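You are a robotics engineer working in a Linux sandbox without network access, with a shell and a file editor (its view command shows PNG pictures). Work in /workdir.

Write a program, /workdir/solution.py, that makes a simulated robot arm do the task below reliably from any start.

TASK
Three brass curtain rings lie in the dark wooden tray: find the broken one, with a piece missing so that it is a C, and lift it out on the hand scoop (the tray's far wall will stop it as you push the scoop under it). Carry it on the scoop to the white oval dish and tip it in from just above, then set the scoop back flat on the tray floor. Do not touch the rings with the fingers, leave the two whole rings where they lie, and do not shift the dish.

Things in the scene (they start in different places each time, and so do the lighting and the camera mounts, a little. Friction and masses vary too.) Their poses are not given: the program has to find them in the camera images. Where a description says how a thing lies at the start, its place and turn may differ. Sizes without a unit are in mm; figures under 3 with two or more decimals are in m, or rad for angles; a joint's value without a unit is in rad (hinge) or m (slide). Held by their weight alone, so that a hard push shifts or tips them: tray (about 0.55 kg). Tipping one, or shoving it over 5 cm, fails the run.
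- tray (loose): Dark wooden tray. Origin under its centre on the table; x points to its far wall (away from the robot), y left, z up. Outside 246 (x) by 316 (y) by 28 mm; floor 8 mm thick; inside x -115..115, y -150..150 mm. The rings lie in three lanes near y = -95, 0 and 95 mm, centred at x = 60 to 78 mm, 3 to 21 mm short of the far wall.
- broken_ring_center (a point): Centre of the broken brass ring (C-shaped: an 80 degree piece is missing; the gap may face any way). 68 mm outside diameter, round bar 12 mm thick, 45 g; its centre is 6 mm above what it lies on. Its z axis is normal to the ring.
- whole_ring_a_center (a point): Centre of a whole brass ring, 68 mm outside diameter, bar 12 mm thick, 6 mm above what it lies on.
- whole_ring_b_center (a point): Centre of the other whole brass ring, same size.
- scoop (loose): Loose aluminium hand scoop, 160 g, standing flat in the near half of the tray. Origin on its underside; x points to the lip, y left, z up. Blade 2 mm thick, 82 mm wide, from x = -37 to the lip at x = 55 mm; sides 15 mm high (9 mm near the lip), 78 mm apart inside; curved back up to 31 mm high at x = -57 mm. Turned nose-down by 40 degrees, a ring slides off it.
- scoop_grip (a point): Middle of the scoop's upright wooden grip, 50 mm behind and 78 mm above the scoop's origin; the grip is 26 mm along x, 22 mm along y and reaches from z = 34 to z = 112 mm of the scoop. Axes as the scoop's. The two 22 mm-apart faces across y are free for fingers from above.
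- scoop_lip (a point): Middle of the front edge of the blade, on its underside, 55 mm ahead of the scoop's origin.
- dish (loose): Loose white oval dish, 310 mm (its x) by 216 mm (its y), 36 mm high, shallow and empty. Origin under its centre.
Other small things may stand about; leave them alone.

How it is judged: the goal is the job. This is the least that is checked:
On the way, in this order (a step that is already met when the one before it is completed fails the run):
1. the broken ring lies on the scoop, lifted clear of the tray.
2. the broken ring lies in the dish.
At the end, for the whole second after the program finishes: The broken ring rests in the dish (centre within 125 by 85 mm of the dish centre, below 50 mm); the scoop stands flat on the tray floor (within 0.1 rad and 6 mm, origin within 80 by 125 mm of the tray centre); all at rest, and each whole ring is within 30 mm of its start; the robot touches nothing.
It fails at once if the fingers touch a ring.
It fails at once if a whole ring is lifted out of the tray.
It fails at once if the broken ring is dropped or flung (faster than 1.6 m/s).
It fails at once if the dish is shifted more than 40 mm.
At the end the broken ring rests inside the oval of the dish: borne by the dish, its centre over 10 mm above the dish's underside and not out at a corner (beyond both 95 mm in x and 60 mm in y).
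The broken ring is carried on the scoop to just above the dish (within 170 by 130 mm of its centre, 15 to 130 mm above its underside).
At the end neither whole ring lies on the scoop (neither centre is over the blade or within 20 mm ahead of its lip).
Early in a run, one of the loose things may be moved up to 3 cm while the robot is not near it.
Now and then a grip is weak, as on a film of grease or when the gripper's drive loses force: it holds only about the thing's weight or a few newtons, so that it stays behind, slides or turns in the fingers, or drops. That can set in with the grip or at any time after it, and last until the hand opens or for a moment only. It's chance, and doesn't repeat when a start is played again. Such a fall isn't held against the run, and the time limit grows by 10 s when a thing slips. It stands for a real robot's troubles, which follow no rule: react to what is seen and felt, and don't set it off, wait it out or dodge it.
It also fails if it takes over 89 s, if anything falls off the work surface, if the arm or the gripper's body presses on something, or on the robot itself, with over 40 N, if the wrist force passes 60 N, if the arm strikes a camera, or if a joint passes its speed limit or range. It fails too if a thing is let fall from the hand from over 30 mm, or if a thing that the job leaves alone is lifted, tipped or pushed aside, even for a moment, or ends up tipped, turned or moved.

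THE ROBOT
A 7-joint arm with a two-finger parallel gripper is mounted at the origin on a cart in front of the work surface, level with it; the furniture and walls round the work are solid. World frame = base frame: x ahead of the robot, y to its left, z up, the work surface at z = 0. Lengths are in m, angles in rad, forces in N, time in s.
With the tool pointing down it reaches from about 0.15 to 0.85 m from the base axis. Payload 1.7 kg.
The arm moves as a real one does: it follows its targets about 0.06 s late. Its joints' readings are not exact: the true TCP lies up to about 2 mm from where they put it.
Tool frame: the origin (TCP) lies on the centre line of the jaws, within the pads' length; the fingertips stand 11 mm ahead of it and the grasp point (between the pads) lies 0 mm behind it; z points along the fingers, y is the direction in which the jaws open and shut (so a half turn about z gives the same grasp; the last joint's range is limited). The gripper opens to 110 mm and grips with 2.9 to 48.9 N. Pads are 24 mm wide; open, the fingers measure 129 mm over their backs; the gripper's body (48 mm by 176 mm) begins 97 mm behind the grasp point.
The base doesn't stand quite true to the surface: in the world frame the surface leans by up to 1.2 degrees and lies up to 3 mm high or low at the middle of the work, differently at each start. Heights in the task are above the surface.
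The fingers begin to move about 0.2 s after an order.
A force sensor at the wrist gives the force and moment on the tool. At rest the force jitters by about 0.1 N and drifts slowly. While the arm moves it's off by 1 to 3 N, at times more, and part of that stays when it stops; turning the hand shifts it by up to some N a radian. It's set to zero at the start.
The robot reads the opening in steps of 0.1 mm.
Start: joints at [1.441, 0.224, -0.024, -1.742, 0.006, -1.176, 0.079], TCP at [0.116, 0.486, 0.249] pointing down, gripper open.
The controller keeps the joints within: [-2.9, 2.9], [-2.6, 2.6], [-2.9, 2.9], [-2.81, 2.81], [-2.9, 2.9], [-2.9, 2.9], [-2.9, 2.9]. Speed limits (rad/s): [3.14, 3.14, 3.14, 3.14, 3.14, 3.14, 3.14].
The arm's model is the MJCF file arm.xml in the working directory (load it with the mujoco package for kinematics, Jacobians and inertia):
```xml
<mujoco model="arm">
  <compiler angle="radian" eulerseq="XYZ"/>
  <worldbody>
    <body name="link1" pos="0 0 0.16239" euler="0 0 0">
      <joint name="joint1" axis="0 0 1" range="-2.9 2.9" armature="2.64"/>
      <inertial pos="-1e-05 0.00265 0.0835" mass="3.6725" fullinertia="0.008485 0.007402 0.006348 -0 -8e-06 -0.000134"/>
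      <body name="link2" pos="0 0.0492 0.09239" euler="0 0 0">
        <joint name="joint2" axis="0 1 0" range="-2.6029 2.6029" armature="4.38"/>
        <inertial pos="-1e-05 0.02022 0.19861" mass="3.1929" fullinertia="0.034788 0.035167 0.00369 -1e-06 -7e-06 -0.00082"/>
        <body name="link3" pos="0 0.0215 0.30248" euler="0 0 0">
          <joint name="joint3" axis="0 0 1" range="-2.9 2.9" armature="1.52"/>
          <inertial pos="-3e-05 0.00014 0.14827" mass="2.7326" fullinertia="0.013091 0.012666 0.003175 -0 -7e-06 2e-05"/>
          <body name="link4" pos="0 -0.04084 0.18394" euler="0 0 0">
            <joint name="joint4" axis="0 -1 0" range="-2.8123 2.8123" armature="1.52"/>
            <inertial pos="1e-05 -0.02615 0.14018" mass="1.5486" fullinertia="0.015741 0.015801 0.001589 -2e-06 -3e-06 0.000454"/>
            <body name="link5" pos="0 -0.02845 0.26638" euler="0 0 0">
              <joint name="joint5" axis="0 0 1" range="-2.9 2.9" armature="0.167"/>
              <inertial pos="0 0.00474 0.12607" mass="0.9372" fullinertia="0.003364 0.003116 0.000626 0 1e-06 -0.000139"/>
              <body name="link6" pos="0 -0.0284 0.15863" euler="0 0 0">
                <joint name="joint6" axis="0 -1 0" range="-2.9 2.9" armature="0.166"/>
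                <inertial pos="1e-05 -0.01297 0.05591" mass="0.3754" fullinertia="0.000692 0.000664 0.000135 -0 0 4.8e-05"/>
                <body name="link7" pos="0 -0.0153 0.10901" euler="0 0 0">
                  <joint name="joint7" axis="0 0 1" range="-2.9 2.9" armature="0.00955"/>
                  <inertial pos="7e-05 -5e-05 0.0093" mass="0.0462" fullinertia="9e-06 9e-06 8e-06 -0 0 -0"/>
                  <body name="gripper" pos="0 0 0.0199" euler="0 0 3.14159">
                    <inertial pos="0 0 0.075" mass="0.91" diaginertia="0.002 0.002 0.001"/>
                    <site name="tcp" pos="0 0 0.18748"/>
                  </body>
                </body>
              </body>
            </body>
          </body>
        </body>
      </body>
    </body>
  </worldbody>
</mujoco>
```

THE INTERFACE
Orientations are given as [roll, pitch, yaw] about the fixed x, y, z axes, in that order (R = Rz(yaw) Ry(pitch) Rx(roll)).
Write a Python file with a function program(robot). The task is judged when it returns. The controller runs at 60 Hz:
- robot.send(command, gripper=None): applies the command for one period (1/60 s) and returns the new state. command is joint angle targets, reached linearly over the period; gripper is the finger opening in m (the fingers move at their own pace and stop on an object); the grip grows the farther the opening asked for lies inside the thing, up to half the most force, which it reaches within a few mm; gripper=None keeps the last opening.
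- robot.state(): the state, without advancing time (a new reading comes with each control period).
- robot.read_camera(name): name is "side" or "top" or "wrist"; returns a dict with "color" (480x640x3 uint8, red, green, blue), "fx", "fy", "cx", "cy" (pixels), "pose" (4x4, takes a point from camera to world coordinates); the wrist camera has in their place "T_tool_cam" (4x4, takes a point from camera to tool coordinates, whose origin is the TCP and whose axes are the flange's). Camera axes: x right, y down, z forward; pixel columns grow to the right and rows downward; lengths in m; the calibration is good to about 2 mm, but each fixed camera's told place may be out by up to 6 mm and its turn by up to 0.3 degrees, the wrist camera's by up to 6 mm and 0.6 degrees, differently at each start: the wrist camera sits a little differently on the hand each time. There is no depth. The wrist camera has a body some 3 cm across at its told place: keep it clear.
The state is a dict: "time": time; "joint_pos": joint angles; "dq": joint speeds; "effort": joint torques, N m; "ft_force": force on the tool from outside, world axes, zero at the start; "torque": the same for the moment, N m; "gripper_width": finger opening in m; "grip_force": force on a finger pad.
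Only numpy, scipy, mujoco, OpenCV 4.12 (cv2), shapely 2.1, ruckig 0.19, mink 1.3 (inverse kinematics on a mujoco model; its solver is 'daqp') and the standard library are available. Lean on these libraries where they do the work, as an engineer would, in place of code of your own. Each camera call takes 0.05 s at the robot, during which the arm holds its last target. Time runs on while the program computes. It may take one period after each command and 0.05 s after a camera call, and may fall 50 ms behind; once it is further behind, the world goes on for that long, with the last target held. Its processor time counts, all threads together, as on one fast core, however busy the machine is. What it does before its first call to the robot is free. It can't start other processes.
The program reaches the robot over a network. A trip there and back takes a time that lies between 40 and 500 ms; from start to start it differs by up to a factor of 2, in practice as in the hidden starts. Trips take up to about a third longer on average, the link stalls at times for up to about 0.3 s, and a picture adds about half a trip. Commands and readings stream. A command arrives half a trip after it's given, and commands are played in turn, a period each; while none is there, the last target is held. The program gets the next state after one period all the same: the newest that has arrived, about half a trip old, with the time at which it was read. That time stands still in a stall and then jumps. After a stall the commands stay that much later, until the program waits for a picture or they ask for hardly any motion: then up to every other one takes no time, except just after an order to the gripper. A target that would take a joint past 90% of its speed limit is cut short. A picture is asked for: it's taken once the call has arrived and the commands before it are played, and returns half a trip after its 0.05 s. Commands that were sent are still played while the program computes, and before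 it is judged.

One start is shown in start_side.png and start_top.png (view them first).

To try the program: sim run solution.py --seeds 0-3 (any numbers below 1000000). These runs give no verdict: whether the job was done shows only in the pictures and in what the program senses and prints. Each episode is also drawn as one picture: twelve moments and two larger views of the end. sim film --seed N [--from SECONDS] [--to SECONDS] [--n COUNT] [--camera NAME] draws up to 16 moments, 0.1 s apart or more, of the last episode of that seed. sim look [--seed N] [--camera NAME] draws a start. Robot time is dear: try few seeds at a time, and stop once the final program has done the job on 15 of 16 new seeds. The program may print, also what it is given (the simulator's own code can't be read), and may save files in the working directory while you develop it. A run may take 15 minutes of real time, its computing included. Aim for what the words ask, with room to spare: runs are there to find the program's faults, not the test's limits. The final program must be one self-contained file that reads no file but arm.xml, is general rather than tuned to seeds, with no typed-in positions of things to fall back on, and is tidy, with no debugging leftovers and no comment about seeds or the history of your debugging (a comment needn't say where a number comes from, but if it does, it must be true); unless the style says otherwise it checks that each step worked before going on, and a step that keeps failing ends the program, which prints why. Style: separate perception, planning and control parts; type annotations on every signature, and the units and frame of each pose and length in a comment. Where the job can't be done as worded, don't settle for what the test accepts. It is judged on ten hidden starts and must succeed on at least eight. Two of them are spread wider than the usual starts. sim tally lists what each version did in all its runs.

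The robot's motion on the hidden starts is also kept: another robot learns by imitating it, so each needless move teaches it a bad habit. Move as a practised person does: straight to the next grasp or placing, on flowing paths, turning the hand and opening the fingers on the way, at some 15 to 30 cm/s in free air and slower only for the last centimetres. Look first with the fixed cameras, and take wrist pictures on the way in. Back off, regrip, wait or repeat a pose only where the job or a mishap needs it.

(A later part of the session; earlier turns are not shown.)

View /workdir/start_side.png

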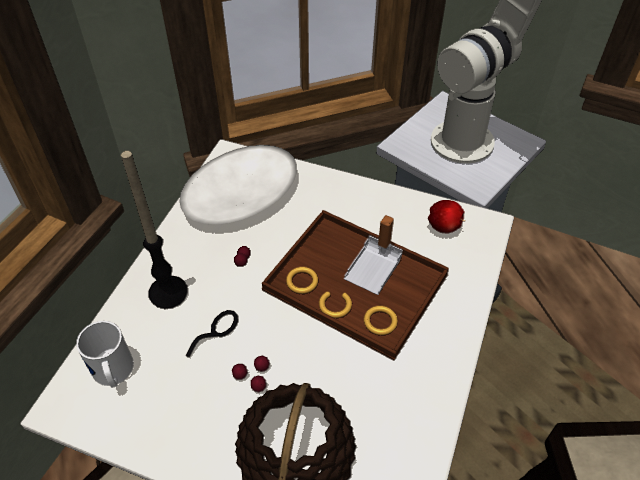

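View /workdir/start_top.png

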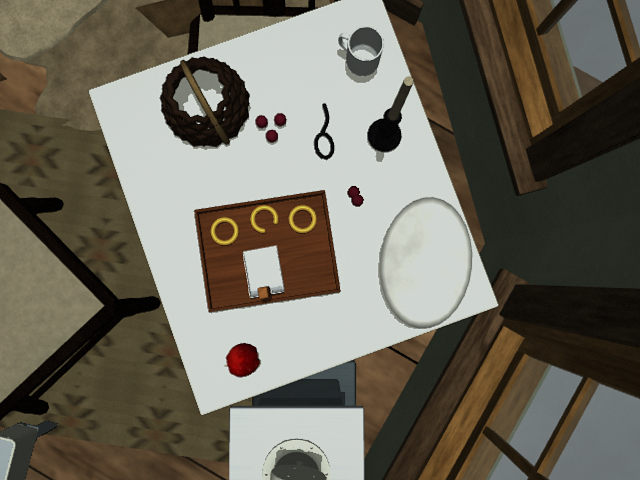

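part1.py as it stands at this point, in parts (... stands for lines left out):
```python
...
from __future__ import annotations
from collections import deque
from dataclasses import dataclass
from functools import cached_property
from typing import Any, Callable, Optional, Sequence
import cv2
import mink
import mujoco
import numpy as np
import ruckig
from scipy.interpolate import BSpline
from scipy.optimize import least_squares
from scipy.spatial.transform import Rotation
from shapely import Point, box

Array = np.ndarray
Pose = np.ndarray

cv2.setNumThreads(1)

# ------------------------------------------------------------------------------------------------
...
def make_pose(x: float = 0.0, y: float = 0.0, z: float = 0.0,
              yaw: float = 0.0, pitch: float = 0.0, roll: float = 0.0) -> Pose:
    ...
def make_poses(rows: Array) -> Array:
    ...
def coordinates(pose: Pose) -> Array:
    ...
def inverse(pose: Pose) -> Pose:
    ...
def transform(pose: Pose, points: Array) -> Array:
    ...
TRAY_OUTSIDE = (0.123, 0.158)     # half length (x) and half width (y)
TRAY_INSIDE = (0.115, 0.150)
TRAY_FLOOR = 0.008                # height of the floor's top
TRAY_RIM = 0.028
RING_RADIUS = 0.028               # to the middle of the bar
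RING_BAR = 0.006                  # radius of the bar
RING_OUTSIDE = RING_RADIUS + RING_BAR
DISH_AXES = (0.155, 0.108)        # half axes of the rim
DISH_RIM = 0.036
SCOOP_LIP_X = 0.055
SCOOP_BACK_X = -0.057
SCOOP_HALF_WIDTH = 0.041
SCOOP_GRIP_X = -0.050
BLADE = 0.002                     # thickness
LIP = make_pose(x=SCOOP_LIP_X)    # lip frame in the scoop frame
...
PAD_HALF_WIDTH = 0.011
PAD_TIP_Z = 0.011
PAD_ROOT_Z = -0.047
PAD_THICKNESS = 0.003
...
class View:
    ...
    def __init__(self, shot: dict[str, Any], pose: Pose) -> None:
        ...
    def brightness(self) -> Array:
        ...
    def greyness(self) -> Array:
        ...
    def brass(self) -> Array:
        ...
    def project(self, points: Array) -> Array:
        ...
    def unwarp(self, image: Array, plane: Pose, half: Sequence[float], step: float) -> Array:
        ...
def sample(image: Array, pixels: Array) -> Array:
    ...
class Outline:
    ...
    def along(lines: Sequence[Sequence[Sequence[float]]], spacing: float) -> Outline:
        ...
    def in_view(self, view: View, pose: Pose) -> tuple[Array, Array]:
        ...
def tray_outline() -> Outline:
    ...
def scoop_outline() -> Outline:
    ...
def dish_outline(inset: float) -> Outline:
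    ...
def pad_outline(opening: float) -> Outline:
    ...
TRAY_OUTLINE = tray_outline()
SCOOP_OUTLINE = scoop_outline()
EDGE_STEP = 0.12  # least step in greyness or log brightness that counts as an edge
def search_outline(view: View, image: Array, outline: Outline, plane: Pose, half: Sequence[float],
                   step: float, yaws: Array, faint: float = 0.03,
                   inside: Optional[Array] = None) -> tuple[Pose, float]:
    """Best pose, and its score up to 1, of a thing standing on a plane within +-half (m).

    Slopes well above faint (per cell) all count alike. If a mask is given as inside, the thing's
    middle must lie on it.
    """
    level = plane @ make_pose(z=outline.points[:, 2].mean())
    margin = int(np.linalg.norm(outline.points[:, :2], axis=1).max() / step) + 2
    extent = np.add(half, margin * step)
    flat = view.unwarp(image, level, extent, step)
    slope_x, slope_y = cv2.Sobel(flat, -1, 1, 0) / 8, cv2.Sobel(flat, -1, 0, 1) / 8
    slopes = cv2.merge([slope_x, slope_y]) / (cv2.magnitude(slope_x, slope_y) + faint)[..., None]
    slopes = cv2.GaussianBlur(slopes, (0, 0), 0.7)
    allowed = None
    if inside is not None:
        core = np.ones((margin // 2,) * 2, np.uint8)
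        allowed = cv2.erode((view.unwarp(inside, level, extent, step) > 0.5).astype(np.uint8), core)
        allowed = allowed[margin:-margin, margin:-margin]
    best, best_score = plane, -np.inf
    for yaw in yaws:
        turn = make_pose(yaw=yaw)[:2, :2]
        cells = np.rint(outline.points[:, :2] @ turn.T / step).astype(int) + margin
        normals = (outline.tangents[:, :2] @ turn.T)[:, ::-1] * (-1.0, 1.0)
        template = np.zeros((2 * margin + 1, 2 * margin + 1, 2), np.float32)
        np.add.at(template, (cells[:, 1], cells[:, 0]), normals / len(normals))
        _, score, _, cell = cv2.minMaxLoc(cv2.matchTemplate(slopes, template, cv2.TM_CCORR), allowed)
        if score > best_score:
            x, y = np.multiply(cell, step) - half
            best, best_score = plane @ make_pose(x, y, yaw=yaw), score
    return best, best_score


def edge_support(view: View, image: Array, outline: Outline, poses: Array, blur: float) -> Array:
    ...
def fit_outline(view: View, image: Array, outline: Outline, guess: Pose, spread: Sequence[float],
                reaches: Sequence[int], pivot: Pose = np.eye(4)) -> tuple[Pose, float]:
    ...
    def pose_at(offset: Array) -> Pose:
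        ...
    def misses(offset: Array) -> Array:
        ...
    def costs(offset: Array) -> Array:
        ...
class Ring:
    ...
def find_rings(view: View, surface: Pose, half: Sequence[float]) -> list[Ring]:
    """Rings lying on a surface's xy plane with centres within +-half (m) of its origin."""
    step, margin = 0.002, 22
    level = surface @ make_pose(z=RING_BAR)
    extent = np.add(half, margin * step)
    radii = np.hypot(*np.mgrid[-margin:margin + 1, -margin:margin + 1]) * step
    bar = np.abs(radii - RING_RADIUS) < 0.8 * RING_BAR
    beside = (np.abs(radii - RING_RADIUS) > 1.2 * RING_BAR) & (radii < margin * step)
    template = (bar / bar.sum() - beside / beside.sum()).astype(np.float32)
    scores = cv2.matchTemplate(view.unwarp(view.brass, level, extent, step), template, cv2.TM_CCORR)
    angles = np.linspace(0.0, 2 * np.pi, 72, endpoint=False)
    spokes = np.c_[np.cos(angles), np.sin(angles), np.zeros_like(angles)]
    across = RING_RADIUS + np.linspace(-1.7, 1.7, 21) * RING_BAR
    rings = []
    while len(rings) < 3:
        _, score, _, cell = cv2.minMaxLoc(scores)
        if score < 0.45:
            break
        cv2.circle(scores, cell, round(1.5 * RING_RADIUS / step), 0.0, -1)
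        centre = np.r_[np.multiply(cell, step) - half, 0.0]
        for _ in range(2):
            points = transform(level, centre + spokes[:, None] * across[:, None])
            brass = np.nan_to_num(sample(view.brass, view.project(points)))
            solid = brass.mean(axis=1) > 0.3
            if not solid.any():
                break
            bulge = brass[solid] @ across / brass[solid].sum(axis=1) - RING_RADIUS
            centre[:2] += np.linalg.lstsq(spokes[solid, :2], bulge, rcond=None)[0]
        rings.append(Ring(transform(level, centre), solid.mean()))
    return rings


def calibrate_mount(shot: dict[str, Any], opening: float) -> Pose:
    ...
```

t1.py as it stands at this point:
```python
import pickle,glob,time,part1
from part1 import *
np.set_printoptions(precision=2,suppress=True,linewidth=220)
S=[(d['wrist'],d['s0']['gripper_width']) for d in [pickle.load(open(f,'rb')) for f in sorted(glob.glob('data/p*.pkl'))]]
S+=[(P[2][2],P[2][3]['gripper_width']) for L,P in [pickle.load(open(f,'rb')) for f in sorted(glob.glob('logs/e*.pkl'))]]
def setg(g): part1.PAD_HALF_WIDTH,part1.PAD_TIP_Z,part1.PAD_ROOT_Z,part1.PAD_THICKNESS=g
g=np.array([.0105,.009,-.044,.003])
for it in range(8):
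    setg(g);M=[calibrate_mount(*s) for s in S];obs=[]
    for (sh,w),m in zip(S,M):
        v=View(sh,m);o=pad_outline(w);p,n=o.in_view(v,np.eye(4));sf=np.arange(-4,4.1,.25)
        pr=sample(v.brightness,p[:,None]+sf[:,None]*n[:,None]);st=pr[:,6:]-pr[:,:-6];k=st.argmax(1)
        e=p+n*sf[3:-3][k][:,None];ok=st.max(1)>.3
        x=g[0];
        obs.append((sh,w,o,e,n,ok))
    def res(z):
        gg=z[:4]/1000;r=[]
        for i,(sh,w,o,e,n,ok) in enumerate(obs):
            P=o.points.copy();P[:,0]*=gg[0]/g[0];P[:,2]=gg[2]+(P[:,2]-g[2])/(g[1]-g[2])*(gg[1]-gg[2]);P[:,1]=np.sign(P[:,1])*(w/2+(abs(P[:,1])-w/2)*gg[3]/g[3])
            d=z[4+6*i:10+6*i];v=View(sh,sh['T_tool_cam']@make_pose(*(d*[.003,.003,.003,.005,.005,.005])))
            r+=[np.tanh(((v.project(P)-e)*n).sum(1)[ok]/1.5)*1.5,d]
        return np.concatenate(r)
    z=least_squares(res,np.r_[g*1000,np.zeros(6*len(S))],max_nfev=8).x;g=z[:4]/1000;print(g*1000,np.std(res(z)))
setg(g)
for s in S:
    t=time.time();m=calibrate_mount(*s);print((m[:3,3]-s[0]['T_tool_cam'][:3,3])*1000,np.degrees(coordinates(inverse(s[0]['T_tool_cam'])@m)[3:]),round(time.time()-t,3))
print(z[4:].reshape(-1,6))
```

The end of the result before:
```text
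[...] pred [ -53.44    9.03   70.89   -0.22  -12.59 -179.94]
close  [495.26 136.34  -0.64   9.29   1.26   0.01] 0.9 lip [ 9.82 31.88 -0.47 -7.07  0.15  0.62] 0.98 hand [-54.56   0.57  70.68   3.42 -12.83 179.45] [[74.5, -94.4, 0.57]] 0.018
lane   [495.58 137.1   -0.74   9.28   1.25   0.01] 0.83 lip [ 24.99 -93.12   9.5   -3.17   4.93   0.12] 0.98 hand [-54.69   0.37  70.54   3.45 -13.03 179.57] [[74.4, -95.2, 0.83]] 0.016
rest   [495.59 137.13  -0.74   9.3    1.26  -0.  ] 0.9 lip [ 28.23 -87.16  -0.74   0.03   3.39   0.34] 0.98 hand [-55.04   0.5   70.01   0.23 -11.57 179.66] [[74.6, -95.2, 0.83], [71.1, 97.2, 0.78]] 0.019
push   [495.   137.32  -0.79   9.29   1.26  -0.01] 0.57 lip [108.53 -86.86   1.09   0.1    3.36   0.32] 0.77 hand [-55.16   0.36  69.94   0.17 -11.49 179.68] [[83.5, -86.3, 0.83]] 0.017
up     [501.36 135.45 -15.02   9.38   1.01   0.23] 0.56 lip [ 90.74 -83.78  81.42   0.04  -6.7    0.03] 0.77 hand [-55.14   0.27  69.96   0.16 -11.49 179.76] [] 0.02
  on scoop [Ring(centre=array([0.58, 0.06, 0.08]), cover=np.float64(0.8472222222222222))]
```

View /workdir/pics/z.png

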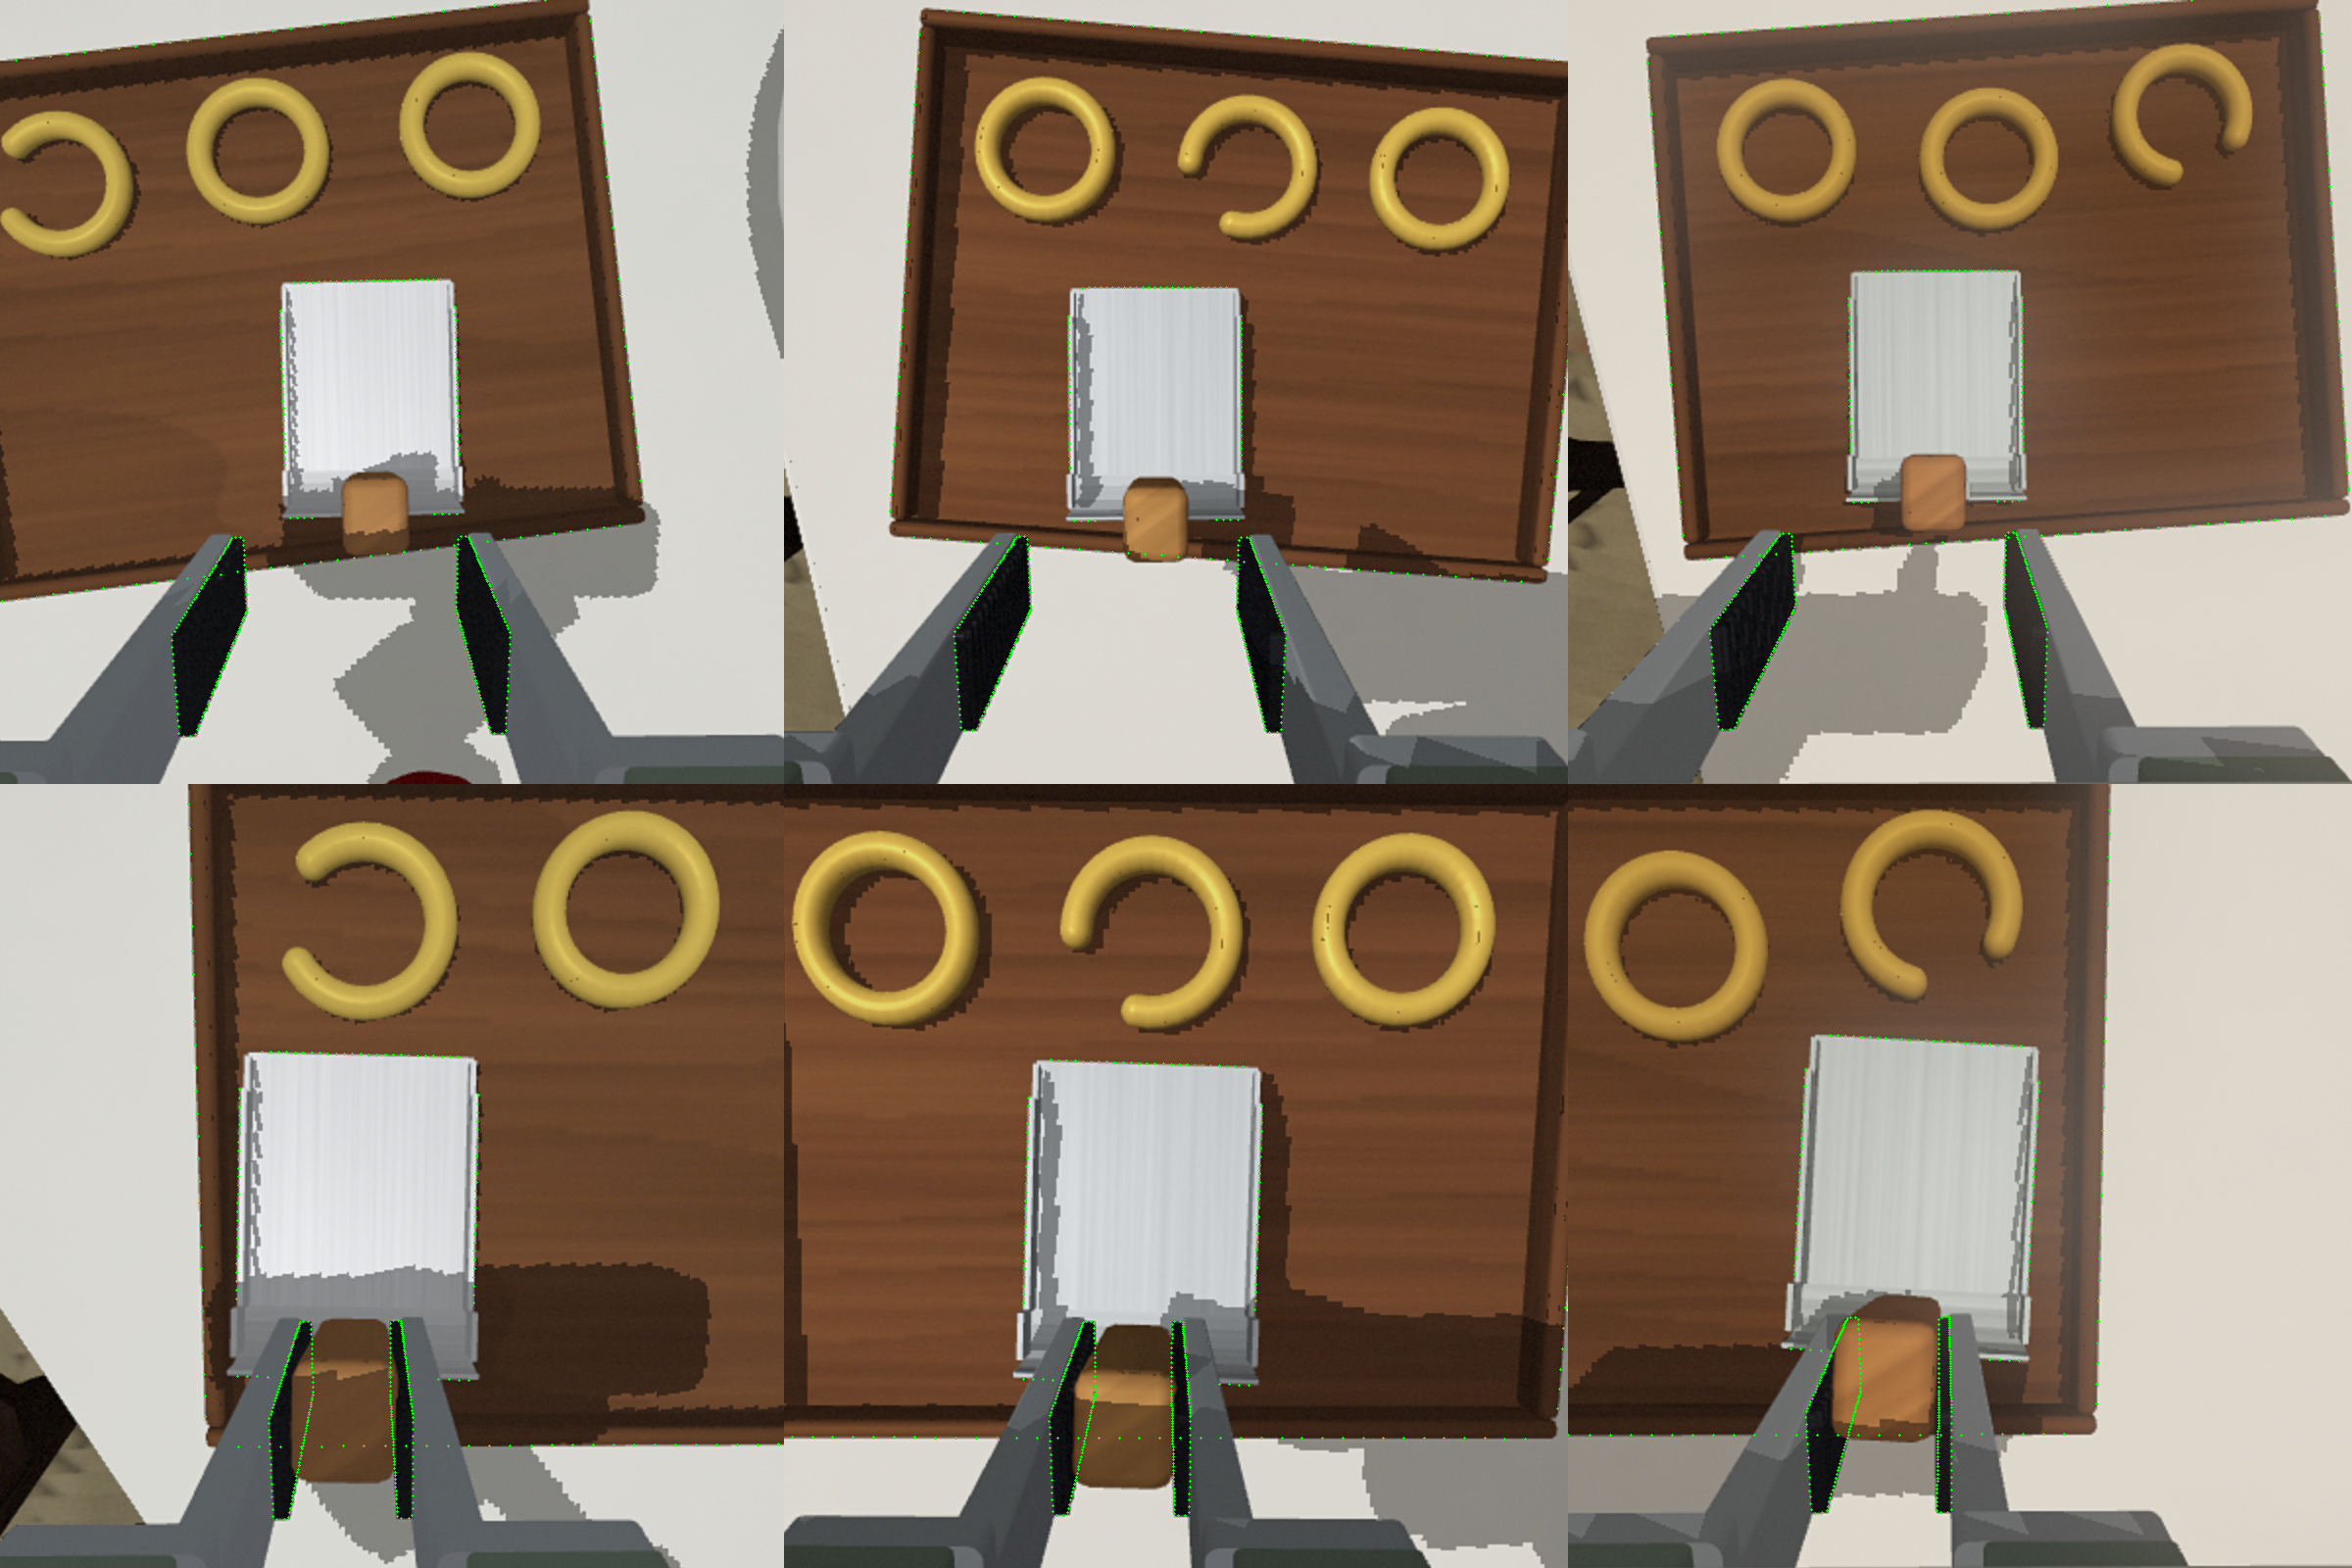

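```bash
cd /workdir; python - <<'E'
s=open('part1.py').read()
a=s.index("    slope_x, slope_y = cv2.Sobel(flat");b=s.index("    allowed = None")
s=s[:a]+'''    slopes = (cv2.Sobel(flat, -1, 1, 0) + 1j * cv2.Sobel(flat, -1, 0, 1)) / 8
    lines = slopes ** 2 / (np.abs(slopes) ** 2 + faint ** 2)  # doubled angle: either side may be dark
    lines = cv2.GaussianBlur(np.dstack([lines.real, lines.imag]).astype(np.float32), (0, 0), 0.7)
'''+s[b:]
s=s.replace('''        normals = (outline.tangents[:, :2] @ turn.T)[:, ::-1] * (-1.0, 1.0)
''','''        normals = -(outline.tangents[:, :2] @ turn.T @ (1, 1j)) ** 2 / len(cells)
''').replace("normals / len(normals))","np.c_[normals.real, normals.imag])").replace("cv2.matchTemplate(slopes,","cv2.matchTemplate(lines,")
open('part1.py','w').write(s)
E
cat > t3.py <<'E'
import pickle,glob,time,part1
from part1 import *
np.set_printoptions(precision=2,suppress=True,linewidth=220)
def c(p): return coordinates(p)*[1000,1000,1000,57.3,57.3,57.3]
for f in sorted(glob.glob('data/p*.pkl')):
    s=pickle.load(open(f,'rb'))['top'];v=View(s,s['pose']);t=time.time()
    white=((v.greyness>.7)&(v.brightness>np.log(110))).astype(np.float32)
    out=[]
    for inset,st,fa in ((.003,.005,.03),(.003,.004,.02),(.0,.004,.02)):
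        d,sc=search_outline(v,v.brightness,dish_outline(inset),make_pose(.5),(.35,.6),st,np.radians(np.arange(-90,90,9)),fa,white);out+=[c(d)[[0,1,3]],round(sc,2)]
    tr,s2=search_outline(v,v.greyness,TRAY_OUTLINE,make_pose(.5),(.35,.6),.008,np.radians(np.arange(-42,43,6)))
    tr,s3=fit_outline(v,v.greyness,TRAY_OUTLINE,tr,(.01,.01,1e-4,.1,1e-3,1e-3),(5,2))
    sp,s4=search_outline(v,v.greyness,SCOOP_OUTLINE,tr@make_pose(z=.008),(.09,.125),.003,np.radians(np.arange(-40,41,5)))
    print(*out,c(tr)[[0,1,3]],round(s2,2),c(inverse(tr)@sp)[[0,1,3]],round(s4,2))
E
python t3.py
```

```text
[ 475. -365.    9.] 0.82 [ 474. -364.    9.] 0.86 [ 474. -364.    9.] 0.76 [587.29 134.92   3.2 ] 0.73 [-48.  37.   5.] 0.87
[ 565. -355.    9.] 0.86 [ 566. -356.    9.] 0.9 [ 566. -352.    9.] 0.88 [587.38 147.24   1.99] 0.79 [-48.  37.  -5.] 0.82
[ 620. -335.   18.] 0.85 [ 622. -332.   18.] 0.88 [ 614. -324.   18.] 0.84 [491.89 144.14   9.49] 0.72 [-45.  34.  -5.] 0.86
[ 465. -220.    0.] 0.82 [ 466. -220.    0.] 0.87 [ 470. -224.    0.] 0.84 [539.26 108.62 -11.32] 0.76 [-48. -35.  -5.] 0.84
[ 560. -255.   -9.] 0.78 [ 562. -252.   -9.] 0.86 [ 562. -252.   -9.] 0.82 [550.7  106.32  -5.63] 0.8 [-45. -20.  -5.] 0.88
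[ 515. -235.    0.] 0.8 [ 514. -236.    0.] 0.85 [ 518. -232.    0.] 0.79 [590.2  127.37  -5.15] 0.8 [-45.  31.   0.] 0.88
[ 530. -345.    0.] 0.84 [ 530. -348.    0.] 0.86 [ 530. -340.    0.] 0.87 [563.88  93.92  -2.73] 0.77 [-48.  64.  -0.] 0.86
[ 530. -340.   -9.] 0.87 [ 530. -340.   -9.] 0.9 [ 534. -336.   -9.] 0.88 [475.52 121.79  -6.12] 0.8 [-45.  88.  -5.] 0.83
[ 485. -265.    0.] 0.77 [ 482. -264.    0.] 0.84 [ 482. -264.    0.] 0.81 [530.82 142.34   6.5 ] 0.8 [-48.  19.   5.] 0.86
[ 430. -285.    0.] 0.85 [ 430. -284.    0.] 0.9 [ 430. -284.    0.] 0.84 [561.46 100.26   4.79] 0.79 [-45. -47.  -5.] 0.93
[ 520. -230.   -9.] 0.82 [ 526. -232.    0.] 0.85 [ 522. -224.    0.] 0.81 [570.48 145.7   -8.2 ] 0.71 [-48.  73.   5.] 0.83
[ 435. -275.  -18.] 0.77 [ 434. -276.  -18.] 0.84 [ 434. -280.  -18.] 0.77 [499.68  65.23 -10.76] 0.78 [-45.  10.  -5.] 0.87
```

```bash
cd /workdir; cat > part2.py <<'E'


class Mishap(Exception):
    """A step didn't work; the message says how."""


class Eyes:
    """Takes the pictures and keeps what is known about the scene."""

    def __init__(self, robot: Any, tool_pose: Callable[[], Pose]) -> None:
        self.robot, self.tool_pose = robot, tool_pose
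        self.mount: Optional[Pose] = None    # wrist camera in the tool frame
        self.tray, self.dish, self.scoop = np.eye(4), np.eye(4), np.eye(4)
        self.whole_rings: list[Array] = []   # centres, m, xy in the tray frame
        self.broken_ring: Optional[Array] = None  # likewise; None unless it lies on the tray floor
        self.tray_levelled = False           # whether the tray's height and lean have been measured

    @property
    def floor(self) -> Pose:
        """The tray frame raised to the top of its floor."""
        return self.tray @ make_pose(z=TRAY_FLOOR)

    def fixed_view(self, name: str) -> View:
        shot = self.robot.read_camera(name)
        return View(shot, shot["pose"])

    def wrist_view(self) -> View:
        """A wrist picture. The first must be taken with the fingers open."""
        shot = self.robot.read_camera("wrist")
        if self.mount is None:
            self.mount = calibrate_mount(shot, self.robot.state()["gripper_width"])
        return View(shot, self.tool_pose() @ self.mount)

    def survey(self) -> None:
        """Find the tray, the rings and the scoop in a picture from above."""
        view = self.fixed_view("top")
        tray, score = search_outline(view, view.greyness, TRAY_OUTLINE, WORKSPACE, WORKSPACE_HALF,
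                                     0.008, np.radians(np.arange(-60, 61, 6)))
        self.tray, support = fit_outline(view, view.greyness, TRAY_OUTLINE, tray,
                                         (0.01, 0.01, 1e-4, 0.1, 1e-4, 1e-4), (5, 2))
        if support < 0.5:
            raise Mishap("the tray is not in sight")
        self.update_rings(view)
        if self.broken_ring is None or len(self.whole_rings) != 2:
            raise Mishap("the tray doesn't show one broken and two whole rings")
        self.find_standing_scoop(view)

    def find_dish(self, view: View) -> None:
        white = ((view.greyness > 0.65) & (view.brightness > np.log(90))).astype(np.float32)
        middle = transform(inverse(self.tray), WORKSPACE[:3, 3])
        table = self.tray @ make_pose(middle[0], middle[1], yaw=-coordinates(self.tray)[3])
        self.dish, score = search_outline(view, view.brightness, dish_outline(0.003), table,
                                          WORKSPACE_HALF, 0.005, np.radians(np.arange(-90, 90, 10)),
                                          inside=white)
        if score < 0.5:
            raise Mishap("the dish is not in sight")

    def update_tray(self, view: View) -> None:
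        """Refine the tray's pose in a wrist picture, searching for it first if it was moved."""
        spread = (0.01, 0.01, 0.0005, 0.05, 0.002, 0.002)
        tray, support = fit_outline(view, view.greyness, TRAY_OUTLINE, self.tray, spread, (5, 2))
        if not self.tray_levelled or support < 0.45:
            guess, _ = search_outline(view, view.greyness, TRAY_OUTLINE, self.tray, (0.05, 0.05),
                                      0.005, np.radians(np.arange(-15, 16, 3)))
            if not self.tray_levelled:
                spread = (0.01, 0.01, 0.005, 0.05, 0.012, 0.012)
            found, found_support = fit_outline(view, view.greyness, TRAY_OUTLINE, guess, spread,
                                               (12, 5, 2))
            if not self.tray_levelled or found_support > support + 0.1:
                tray, support = found, found_support
        if support > 0.3:
            self.tray, self.tray_levelled = tray, True
        elif not self.tray_levelled:
            raise Mishap("the wrist camera doesn't see the tray")

    def update_rings(self, view: View) -> None:
        """Sort the rings on the tray floor into whole and broken."""
        self.broken_ring = None
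        for ring in find_rings(view, self.floor, np.subtract(TRAY_INSIDE, RING_RADIUS - 0.004)):
            centre = transform(inverse(self.tray), ring.centre)[:2]
            gaps = [np.linalg.norm(centre - known) for known in self.whole_rings]
            if ring.cover < 0.93:
                if min(gaps, default=1.0) > RING_RADIUS:
                    self.broken_ring = centre
            elif len(gaps) < 2:
                self.whole_rings.append(centre)
            elif min(gaps) < 1.5 * RING_RADIUS:
                self.whole_rings[np.argmin(gaps)] = centre

    def find_standing_scoop(self, view: View) -> None:
        """Find the scoop standing flat on the tray floor."""
        guess, _ = search_outline(view, view.greyness, SCOOP_OUTLINE, self.floor, (0.072, 0.120),
                                  0.003, np.radians(np.arange(-45, 46, 5)))
        scoop, support = fit_outline(view, view.greyness, SCOOP_OUTLINE, guess,
                                     (0.005, 0.005, 1e-4, 0.1, 1e-4, 1e-4), (5, 2))
        if support < 0.6:
            raise Mishap("the scoop doesn't stand on the tray floor")
        self.scoop = scoop

    def find_held_scoop(self, view: View, expected: Pose) -> bool:
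        """Measure the scoop in the fingers; True if it is about at the expected pose."""
        pivot = make_pose(*(inverse(expected) @ self.tool_pose())[:3, 3])
        self.scoop, support = fit_outline(view, view.greyness, SCOOP_OUTLINE, expected,
                                          (0.001, 0.001, 0.0002, 0.03, 0.015, 0.005), (8, 4, 2), pivot)
        print("held", round(support, 2), (coordinates(inverse(expected @ LIP) @ self.scoop @ LIP) * [1000, 1000, 1000, 57.3, 57.3, 57.3]).round(1))
        return support > 0.55

    def ring_on_scoop(self, view: View, scoop: Pose) -> Optional[Array]:
        """Centre (m, xy in the scoop frame) of a ring lying on the blade, if there is one."""
        blade = scoop @ make_pose(0.015, 0.0, BLADE)
        rings = [ring for ring in find_rings(view, blade, (0.036, 0.014)) if ring.cover > 0.6]
        return transform(inverse(scoop), rings[0].centre)[:2] if rings else None

    def ring_in_dish(self, view: View) -> bool:
        bottom = self.dish @ make_pose(z=0.010)
        return any(np.linalg.norm(transform(inverse(bottom), ring.centre)[:2] / DISH_AXES) < 0.7
                   for ring in find_rings(view, bottom, (0.11, 0.08)))


WORKSPACE = make_pose(x=0.5)   # middle of the area in the arm's reach that is searched
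WORKSPACE_HALF = (0.44, 0.64)  # m, along x and y

# ------------------------------------------------------------------------------------------------
# Planning
# ------------------------------------------------------------------------------------------------

PERIOD = 1 / 60       # s
TRAVEL_SPEED = 0.28   # m/s
TURN_RADIUS = 0.25    # m of path that one rad of turning counts as
OPENING = 0.060       # m, between the fingers when they aren't holding
# The tool in the scoop frame. Leaning back lets the camera see ahead, and eases the tipping.
GRASP = make_pose(SCOOP_GRIP_X, 0.0, 0.072, pitch=-0.2, roll=np.pi)
DIG_PITCH = 0.10      # keeps the lip, not the heel, on the floor
CARRY_PITCH = -0.12   # keeps the ring on the blade
TIP_PITCH = 0.79


@dataclass(frozen=True)
class Move:
    """A smooth path that ends at the last pose and rounds the corners at those before it."""
    poses: Sequence[Pose]
    speed: float = TRAVEL_SPEED  # m/s
    slow_length: float = 0.0     # m at the end of the path ...
    slow_speed: float = 0.05     # ... that are driven at this many m/s


def timed_path(start: Pose, guide: Pose, move: Move) -> Array:
    """Tool poses, one per period, from the start; guide (tool frame) is what follows the move."""
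    knots = np.array([coordinates(pose) for pose in (start @ guide, *move.poses)])
    knots[:, 3:] = np.unwrap(knots[:, 3:], axis=0)
    degree = min(2, len(knots) - 1)
    spans = np.r_[[0.0] * degree, np.linspace(0.0, 1.0, len(knots) - degree + 1), [1.0] * degree]
    spline, grid = BSpline(spans, knots, degree), np.linspace(0.0, 1.0, 400)
    rows = spline(grid)
    tool = (make_poses(rows) @ inverse(guide))[:, :3, 3]
    strides = np.maximum(np.linalg.norm(np.diff(tool, axis=0), axis=1),
                         TURN_RADIUS * np.linalg.norm(np.diff(rows[:, 3:], axis=0), axis=1))
    distance = np.r_[0.0, np.cumsum(strides + 1e-9)]
    travelled = speed_profile(distance[-1], move)
    return make_poses(spline(np.interp(travelled, distance, grid))) @ inverse(guide)


def speed_profile(length: float, move: Move) -> Array:
    """Jerk-limited distances (m) along a path of that length, one per period, from rest to rest."""
    stages = [(length, 0.0, move.speed)]
    if move.slow_length > 0.0:
        stages = [(length, 0.0, move.slow_speed)]
        if length > move.slow_length + 0.02:
            stages.insert(0, (length - move.slow_length, move.slow_speed, move.speed))
    planner, request = ruckig.Ruckig(1), ruckig.InputParameter(1)
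    request.max_acceleration, request.max_jerk = [1.0], [6.0]
    request.current_position, request.current_velocity = [0.0], [0.0]
    distances, clock = [], PERIOD
    for end, end_speed, top_speed in stages:
        request.target_position, request.target_velocity = [end], [end_speed]
        request.max_velocity = [top_speed]
        stage = ruckig.Trajectory(1)
        planner.calculate(request, stage)
        while clock < stage.duration:
            distances.append(stage.at_time(clock)[0][0])
            clock += PERIOD
        clock -= stage.duration
        request.current_position, request.current_velocity = [end], [end_speed]
    return np.r_[distances, length]


def backed_off(tool: Pose, distance: float) -> Pose:
    """The tool pose drawn back along the fingers by a distance (m)."""
    return tool @ make_pose(z=-distance)


def plan_approach(scoop: Pose) -> Move:
    """Tool: to where the wrist camera overlooks the tray, in line with the scoop's grip."""
    return Move([backed_off(scoop @ GRASP, 0.10)])


def plan_reach(scoop: Pose) -> Move:
    """Tool: line up with the grip above its top, and come down around it."""
    grasp = scoop @ GRASP
    return Move([backed_off(grasp, 0.08), backed_off(grasp, 0.05), grasp], 0.18)


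def choose_lane(ring: Array, others: Sequence[Array]) -> float:
    """Tray y (m) along which the scoop takes the ring and misses the other rings and the walls."""
    lane, slack = ring[1], 0.004
    for other in others:
        overlap = SCOOP_HALF_WIDTH + RING_OUTSIDE + 0.003 - abs(ring[1] - other[1])
        lane += np.sign(ring[1] - other[1]) * np.clip(overlap, 0.0, slack)
    limit = TRAY_INSIDE[1] - SCOOP_HALF_WIDTH - 0.003
    return float(np.clip(lane, -limit, limit))


def dig_pitch(lip_x: float) -> float:
    """Pitch with the lip on the floor at tray x (m); steeper where the back overhangs the wall."""
    room = lip_x + TRAY_INSIDE[0]
    if room > SCOOP_LIP_X - SCOOP_BACK_X + 0.004:
        return DIG_PITCH
    return float(np.arctan2(TRAY_RIM - TRAY_FLOOR + 0.008, min(room, 0.09)))


def plan_line_up(floor: Pose, lip: Pose, ring: Array, others: Sequence[Array]) -> Move:
    """Lip: from where it is to just above the floor, a little short of the ring."""
    x, y = max(ring[0] - RING_OUTSIDE - 0.012, -0.07), choose_lane(ring, others)
    now = transform(inverse(floor), lip[:3, 3])
    in_the_way = any(centre[0] - RING_OUTSIDE < max(x, now[0]) + 0.003 for centre in (ring, *others))
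    clear = 0.036 if in_the_way or dig_pitch(x) > DIG_PITCH else min(0.016, 0.008 + abs(y - now[1]) / 10)
    return Move([make_pose(z=max(clear - now[2], 0.0)) @ lip,
                 floor @ make_pose(x, y, clear, pitch=dig_pitch(x)),
                 floor @ make_pose(x, y, 0.007, pitch=dig_pitch(x))], 0.22)


def plan_push(floor: Pose, lip: Pose, ring: Array, others: Sequence[Array]) -> Move:
    """Lip: down to the floor and along it, under the ring, until just short of the far wall.

    It aims a little into the floor: the scoop gives in the fingers, which keeps the lip down.
    """
    x, y = transform(inverse(floor), lip[:3, 3])[0], choose_lane(ring, others)
    stops = [(x + 0.003, -0.001), (x + 0.012, -0.001)]
    if dig_pitch(x) > DIG_PITCH:
        stops += [(max(x + 0.02, 0.0), -0.001), (max(x + 0.03, 0.025), -0.001)]
    stops.append((TRAY_INSIDE[0] - 0.006, -0.002))
    return Move([floor @ make_pose(along, y, z, pitch=dig_pitch(along - 0.012)) for along, z in stops],
                0.07, 0.05, 0.05)


def plan_lift(floor: Pose, lip: Pose) -> Move:
    """Lip: up from the far wall until the scoop, nose-up, is clear of the tray."""
    x, y, _ = transform(inverse(floor), lip[:3, 3])
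    return Move([floor @ make_pose(x - 0.002, y, 0.016, pitch=0.0),
                 floor @ make_pose(x - 0.010, y, 0.036, pitch=CARRY_PITCH)], 0.18)


def tipping_place(dish: Pose) -> Pose:
    """Level frame on the dish's underside from which the ring slides to the dish's middle.

    It faces away from the robot's base, so the hand stays above the dish and in the arm's plane.
    """
    x, y, z = dish[:3, 3]
    setback = np.clip(np.hypot(x, y) - 0.66, 0.04, 0.07)
    return make_pose(x, y, z, yaw=np.arctan2(y, x)) @ make_pose(x=-setback)


def plan_delivery(lip: Pose, dish: Pose) -> Move:
    """Lip: up, across to the dish, down into it, and nose-down."""
    place = tipping_place(dish)
    above = place @ make_pose(z=0.105, pitch=CARRY_PITCH)
    return Move([make_pose(z=above[2, 3] - lip[2, 3]) @ lip, above,
                 place @ make_pose(z=0.040, pitch=0.08), place @ make_pose(z=0.030, pitch=0.35),
                 place @ make_pose(z=0.030, pitch=TIP_PITCH)], TRAVEL_SPEED, 0.16, 0.18)


def choose_resting_place(floor: Pose, scoop: Pose, rings: Sequence[Array]) -> Pose:
    """The scoop pose on the tray floor, clear of the walls and rings, nearest to where it is."""
    places = np.mgrid[-0.045:0.046:0.005, -0.095:0.096:0.005].reshape(2, -1).T
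    cost = np.linalg.norm(places - transform(inverse(floor), scoop[:3, 3])[:2], axis=1)
    for ring in rings:
        outside = np.abs(ring - places) - (SCOOP_LIP_X, SCOOP_HALF_WIDTH)
        gap = np.linalg.norm(np.maximum(outside, 0.0), axis=1) - RING_OUTSIDE
        cost += 100 * np.maximum(0.012 - gap, 0.0)
    return floor @ make_pose(*places[np.argmin(cost)])


def plan_return(lip: Pose, place: Pose) -> Move:
    """Lip: up, levelling on the way, to above its resting place (a scoop pose)."""
    x, y, z, yaw, pitch, _ = coordinates(lip)
    hover = place @ LIP @ make_pose(z=0.065)
    height = hover[2, 3] + 0.03
    return Move([make_pose(x, y, max(z, height), yaw, 0.6 * pitch),
                 make_pose(z=0.03) @ hover, hover])


def plan_set_down(place: Pose) -> Move:
    """Lip: down until the scoop stands at its resting place (a scoop pose)."""
    return Move([place @ LIP @ make_pose(z=0.02), place @ LIP], 0.18, 0.008, 0.04)


# ------------------------------------------------------------------------------------------------
# Control
# ------------------------------------------------------------------------------------------------


class Arm:
    """Drives the tool along paths and watches the wrist force and the grip meanwhile."""

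    def __init__(self) -> None:
        model = mujoco.MjModel.from_xml_path("arm.xml")
        self.commanded, self.measured = mink.Configuration(model), mink.Configuration(model)
        self.task = mink.FrameTask("tcp", "site", position_cost=1.0, orientation_cost=0.5)
        speeds = {model.joint(index).name: 2.4 for index in range(model.njnt)}  # rad/s
        self.limits = [mink.ConfigurationLimit(model, min_distance_from_limits=0.03),
                       mink.VelocityLimit(model, speeds)]
        self.robot: Any = None
        self.holding = False

    def connect(self, robot: Any) -> None:
        self.robot = robot
        self.commanded.update(robot.state()["joint_pos"])

    def target(self) -> Pose:
        """The tool pose last commanded."""
        return self.commanded.get_transform_frame_to_world("tcp", "site").as_matrix()

    def tool_pose(self) -> Pose:
        """The tool pose by the newest joint readings."""
        self.measured.update(self.robot.state()["joint_pos"])
        return self.measured.get_transform_frame_to_world("tcp", "site").as_matrix()

    def step(self, tool: Pose, opening: Optional[float] = None) -> dict[str, Any]:
        """Command a tool pose, and a finger opening (m) if given, for one period."""
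        self.task.set_target(mink.SE3.from_matrix(tool))
        for _ in range(2):
            velocity = mink.solve_ik(self.commanded, [self.task], PERIOD * 0.6, "daqp", damping=2e-5,
                                     limits=self.limits)
            self.commanded.integrate_inplace(velocity, PERIOD * 0.6)
        return self.robot.send(self.commanded.q, opening)

    def follow(self, move: Move, guide: Pose = np.eye(4), opening: Optional[float] = None,
               lead: float = np.inf, force_limit: float = 9.0) -> None:
        """Drive a move of the guide frame (a pose in the tool frame).

        The finger opening (m) is ordered lead seconds before the end. A sudden force above the
        limit (N), or the loss of the scoop, stops the move with a Mishap.
        """
        path = timed_path(self.target(), guide, move)
        forces = deque([self.robot.state()["ft_force"]] * 40, maxlen=40)
        for index, tool in enumerate(path):
            state = self.step(tool, opening if (len(path) - index) * PERIOD <= lead else None)
            forces.append(state["ft_force"])
            recent = np.array(forces)
            if np.linalg.norm(np.median(recent[-5:], axis=0) - recent[:20].mean(axis=0)) > force_limit:
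                felt_at = self.tool_pose()
                self.brake(path[index:])
                self.retreat(felt_at)
                raise Mishap("the hand met something")
            if self.holding and state["gripper_width"] < 0.012:
                self.brake(path[index:])
                raise Mishap("the scoop slid out of the fingers")
        if np.linalg.norm(self.target()[:3, 3] - path[-1, :3, 3]) > 0.01:
            raise Mishap("the place is out of the arm's reach")

    def brake(self, rest: Array) -> None:
        """Come to a halt along the rest of a path."""
        for index in (1, 2, 2, 3, 3):
            self.step(rest[min(index, len(rest) - 1)])

    def retreat(self, tool: Pose) -> None:
        for pose in timed_path(self.target(), np.eye(4), Move([tool])):
            self.step(pose)

    def wait_until(self, done: Callable[[dict[str, Any]], bool], timeout: float,
                   opening: Optional[float] = None) -> bool:
        """Hold still, ordering an opening (m) if given, until the state passes a test or time is up."""
        return any(done(self.robot.send(self.commanded.q, opening))
                   for _ in range(round(timeout / PERIOD)))


# ------------------------------------------------------------------------------------------------
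# The job
# ------------------------------------------------------------------------------------------------


class Job:
    def __init__(self, robot: Any) -> None:
        self.arm = Arm()
        self.arm.connect(robot)
        self.eyes = Eyes(robot, self.arm.tool_pose)
        self.in_hand = inverse(GRASP)  # the scoop in the tool frame

    def lip(self) -> Pose:
        return self.arm.target() @ self.in_hand @ LIP

    def move_lip(self, move: Move, force_limit: float = 9.0) -> None:
        self.arm.follow(move, self.in_hand @ LIP, force_limit=force_limit)

    def check_hold(self) -> View:
        view, tool = self.eyes.wrist_view(), self.arm.tool_pose()
        self.eyes.update_tray(view)
        held = self.eyes.find_held_scoop(view, tool @ self.in_hand)
        if not held:
            raise Mishap("the scoop slipped in the fingers")
        self.in_hand = inverse(tool) @ self.eyes.scoop
        return view

    def run(self) -> None:
        eyes, arm = self.eyes, self.arm
        eyes.survey()
        arm.follow(plan_approach(eyes.scoop), opening=OPENING)
        view = eyes.wrist_view()
        eyes.update_tray(view)
        eyes.update_rings(view)
        eyes.find_standing_scoop(view)
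        arm.follow(plan_reach(eyes.scoop), opening=0.0, lead=0.2)
        eyes.find_dish(eyes.fixed_view("top"))
        if not arm.wait_until(lambda s: s["grip_force"] > 10 and s["gripper_width"] < 0.027, 1.5):
            print("no firm grip")
        arm.holding = True
        self.in_hand = inverse(arm.tool_pose()) @ eyes.scoop
        self.move_lip(plan_line_up(eyes.floor, self.lip(), eyes.broken_ring, eyes.whole_rings))
        eyes.update_rings(self.check_hold())
        self.move_lip(plan_push(eyes.floor, self.lip(), eyes.broken_ring, eyes.whole_rings))
        self.move_lip(plan_lift(eyes.floor, self.lip()))
        print("on scoop", eyes.ring_on_scoop(self.check_hold(), eyes.scoop))
        self.move_lip(plan_delivery(self.lip(), eyes.dish))
        view = eyes.wrist_view()
        print("in dish", eyes.ring_in_dish(view), eyes.ring_on_scoop(view, arm.tool_pose() @ self.in_hand))
        place = choose_resting_place(eyes.floor, self.lip(), eyes.whole_rings)
        self.move_lip(plan_return(self.lip(), place))
        self.check_hold()
        place = choose_resting_place(eyes.floor, eyes.scoop, eyes.whole_rings)
        arm.follow(plan_set_down(place), self.in_hand @ LIP)
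        arm.holding = False
        arm.wait_until(lambda s: s["gripper_width"] > 0.028, 1.5, OPENING)
        arm.follow(Move([backed_off(arm.target(), 0.09)]))
        view = eyes.wrist_view()
        eyes.find_standing_scoop(view)
        print("end", coordinates(inverse(eyes.floor) @ eyes.scoop).round(3))


def program(robot: Any) -> None:
    try:
        Job(robot).run()
    except Mishap as mishap:
        print("stopped:", mishap)
        for _ in range(60): robot.send(robot.state()["joint_pos"])
        for n in ("wrist", "top", "side"): robot.read_camera(n)
E
python - <<'E'
s=open('/workdir/part1.py').read()
s=s.replace("rings.append(Ring(transform(level, centre), solid.mean()))","rings.append(Ring(transform(level, centre), solid[seen].mean()))")
s=s.replace("""            brass = np.nan_to_num(sample(view.brass, view.project(points)))
""","""            brass = sample(view.brass, view.project(points))
            seen = ~np.isnan(brass).any(axis=1)
""").replace("solid = brass.mean(axis=1) > 0.3","solid = seen & (brass.mean(axis=1) > 0.3)")
s=s.replace("from shapely import Point, box\n","")
open('/workdir/part1.py','w').write(s)
E
cat part1.py part2.py > solution.py
cat > dev.py <<'E'
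import sys,pickle,time,importlib.util
sp=importlib.util.spec_from_file_location('solution','solution.py');solution=importlib.util.module_from_spec(sp);sys.modules['solution']=solution;sp.loader.exec_module(solution)
class Log:
    def __init__(s,r): s.r=r;s.L=[];s.P=[]
    def state(s): return s.r.state()
    def send(s,q,g=None):
        st=s.r.send(q,g);s.L.append((q.copy(),g,st));return st
    def read_camera(s,n):
        p=s.r.read_camera(n);s.P.append((n,p,s.r.state(),len(s.L)));return p
def program(robot):
    r=Log(robot)
    try: solution.program(r)
    finally:
        n=f'logs/r{time.time_ns()//10**6%10**8}.pkl';print(n,[round(p[2]['time'],1) for p in r.P]);pickle.dump((r.L,r.P),open(n,'wb'))
E
sim run dev.py --seeds 3-6
```

```text
seed 3: ran (18.77 s, 0.31 s of it while the program computed)
  peaks (forces smoothed over 0.04 s; joint_speed as a share of its limit): {'wrist_N': 13.67, 'joint_speed': 0.41}
  printed:
    held 0.96 [-3.1  0.3 -6.3  0.   3.4  0. ]
    held 0.82 [ 1.9 -0.1  1.9 -0.1 -1.1 -0. ]
    on scoop [0.02335492 0.00443547]
    in dish True None
    held 0.96 [-0.1  0.1 -0.2  0.1  0.1 -0.1]
    end [-0.044 -0.095  0.     0.     0.    -0.   ]
    logs/r19544905.pkl [0.3, 2.9, 4.3, 5.9, 9.0, 12.3, 14.7, 17.3]
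seed 4: ran (17.47 s, 0.26 s of it while the program computed)
  peaks (forces smoothed over 0.04 s; joint_speed as a share of its limit): {'wrist_N': 10.17, 'joint_speed': 0.38}
  printed:
    held 0.96 [-0.   0.  -0.2 -0.   0.1  0. ]
    held 0.84 [-0.1  0.  -0.2 -0.   0.1  0.1]
    on scoop [0.02987797 0.00091989]
    in dish True None
    held 0.96 [ 0.   0.   0.1 -0.  -0.   0.1]
    end [-0.036 -0.096  0.    -0.     0.     0.   ]
    logs/r19544366.pkl [0.3, 3.0, 4.5, 5.8, 8.5, 11.6, 13.5, 16.1]
seed 5: ran (17.65 s, 0.26 s of it while the program computed)
  peaks (forces smoothed over 0.04 s; joint_speed as a share of its limit): {'wrist_N': 5.4, 'joint_speed': 0.43}
  printed:
    held 0.95 [-0.1 -0.   0.2 -0.1 -0.   0.1]
    held 0.8 [ 1.4  0.1  1.9  0.1 -1.   0. ]
    on scoop [0.0254824  0.00192643]
    in dish True None
    held 0.96 [-0.1  0.   0.   0.   0.   0. ]
    end [-0.046 -0.096 -0.    -0.004  0.    -0.   ]
    logs/r19545685.pkl [0.2, 2.8, 4.2, 5.4, 8.3, 11.8, 13.7, 16.3]
seed 6: ran (9.82 s, 0.26 s of it while the program computed)
  peaks (forces smoothed over 0.04 s; joint_speed as a share of its limit): {'wrist_N': 49.62, 'joint_speed': 0.32}
  printed:
    held 0.3 [ 1.4  1.8  0.8 -0.3 -0.4  0.2]
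    stopped: the scoop slipped in the fingers
    logs/r19545917.pkl [0.3, 3.2, 4.6, 6.0, 7.5, 7.9, 8.4]
seed 3 drawn, picture: /workdir/pics/film_19_3.png
seed 4 drawn, picture: /workdir/pics/film_19_4.png
seed 5 drawn, picture: /workdir/pics/film_19_5.png
seed 6 drawn, picture: /workdir/pics/film_19_6.png
4 run
```

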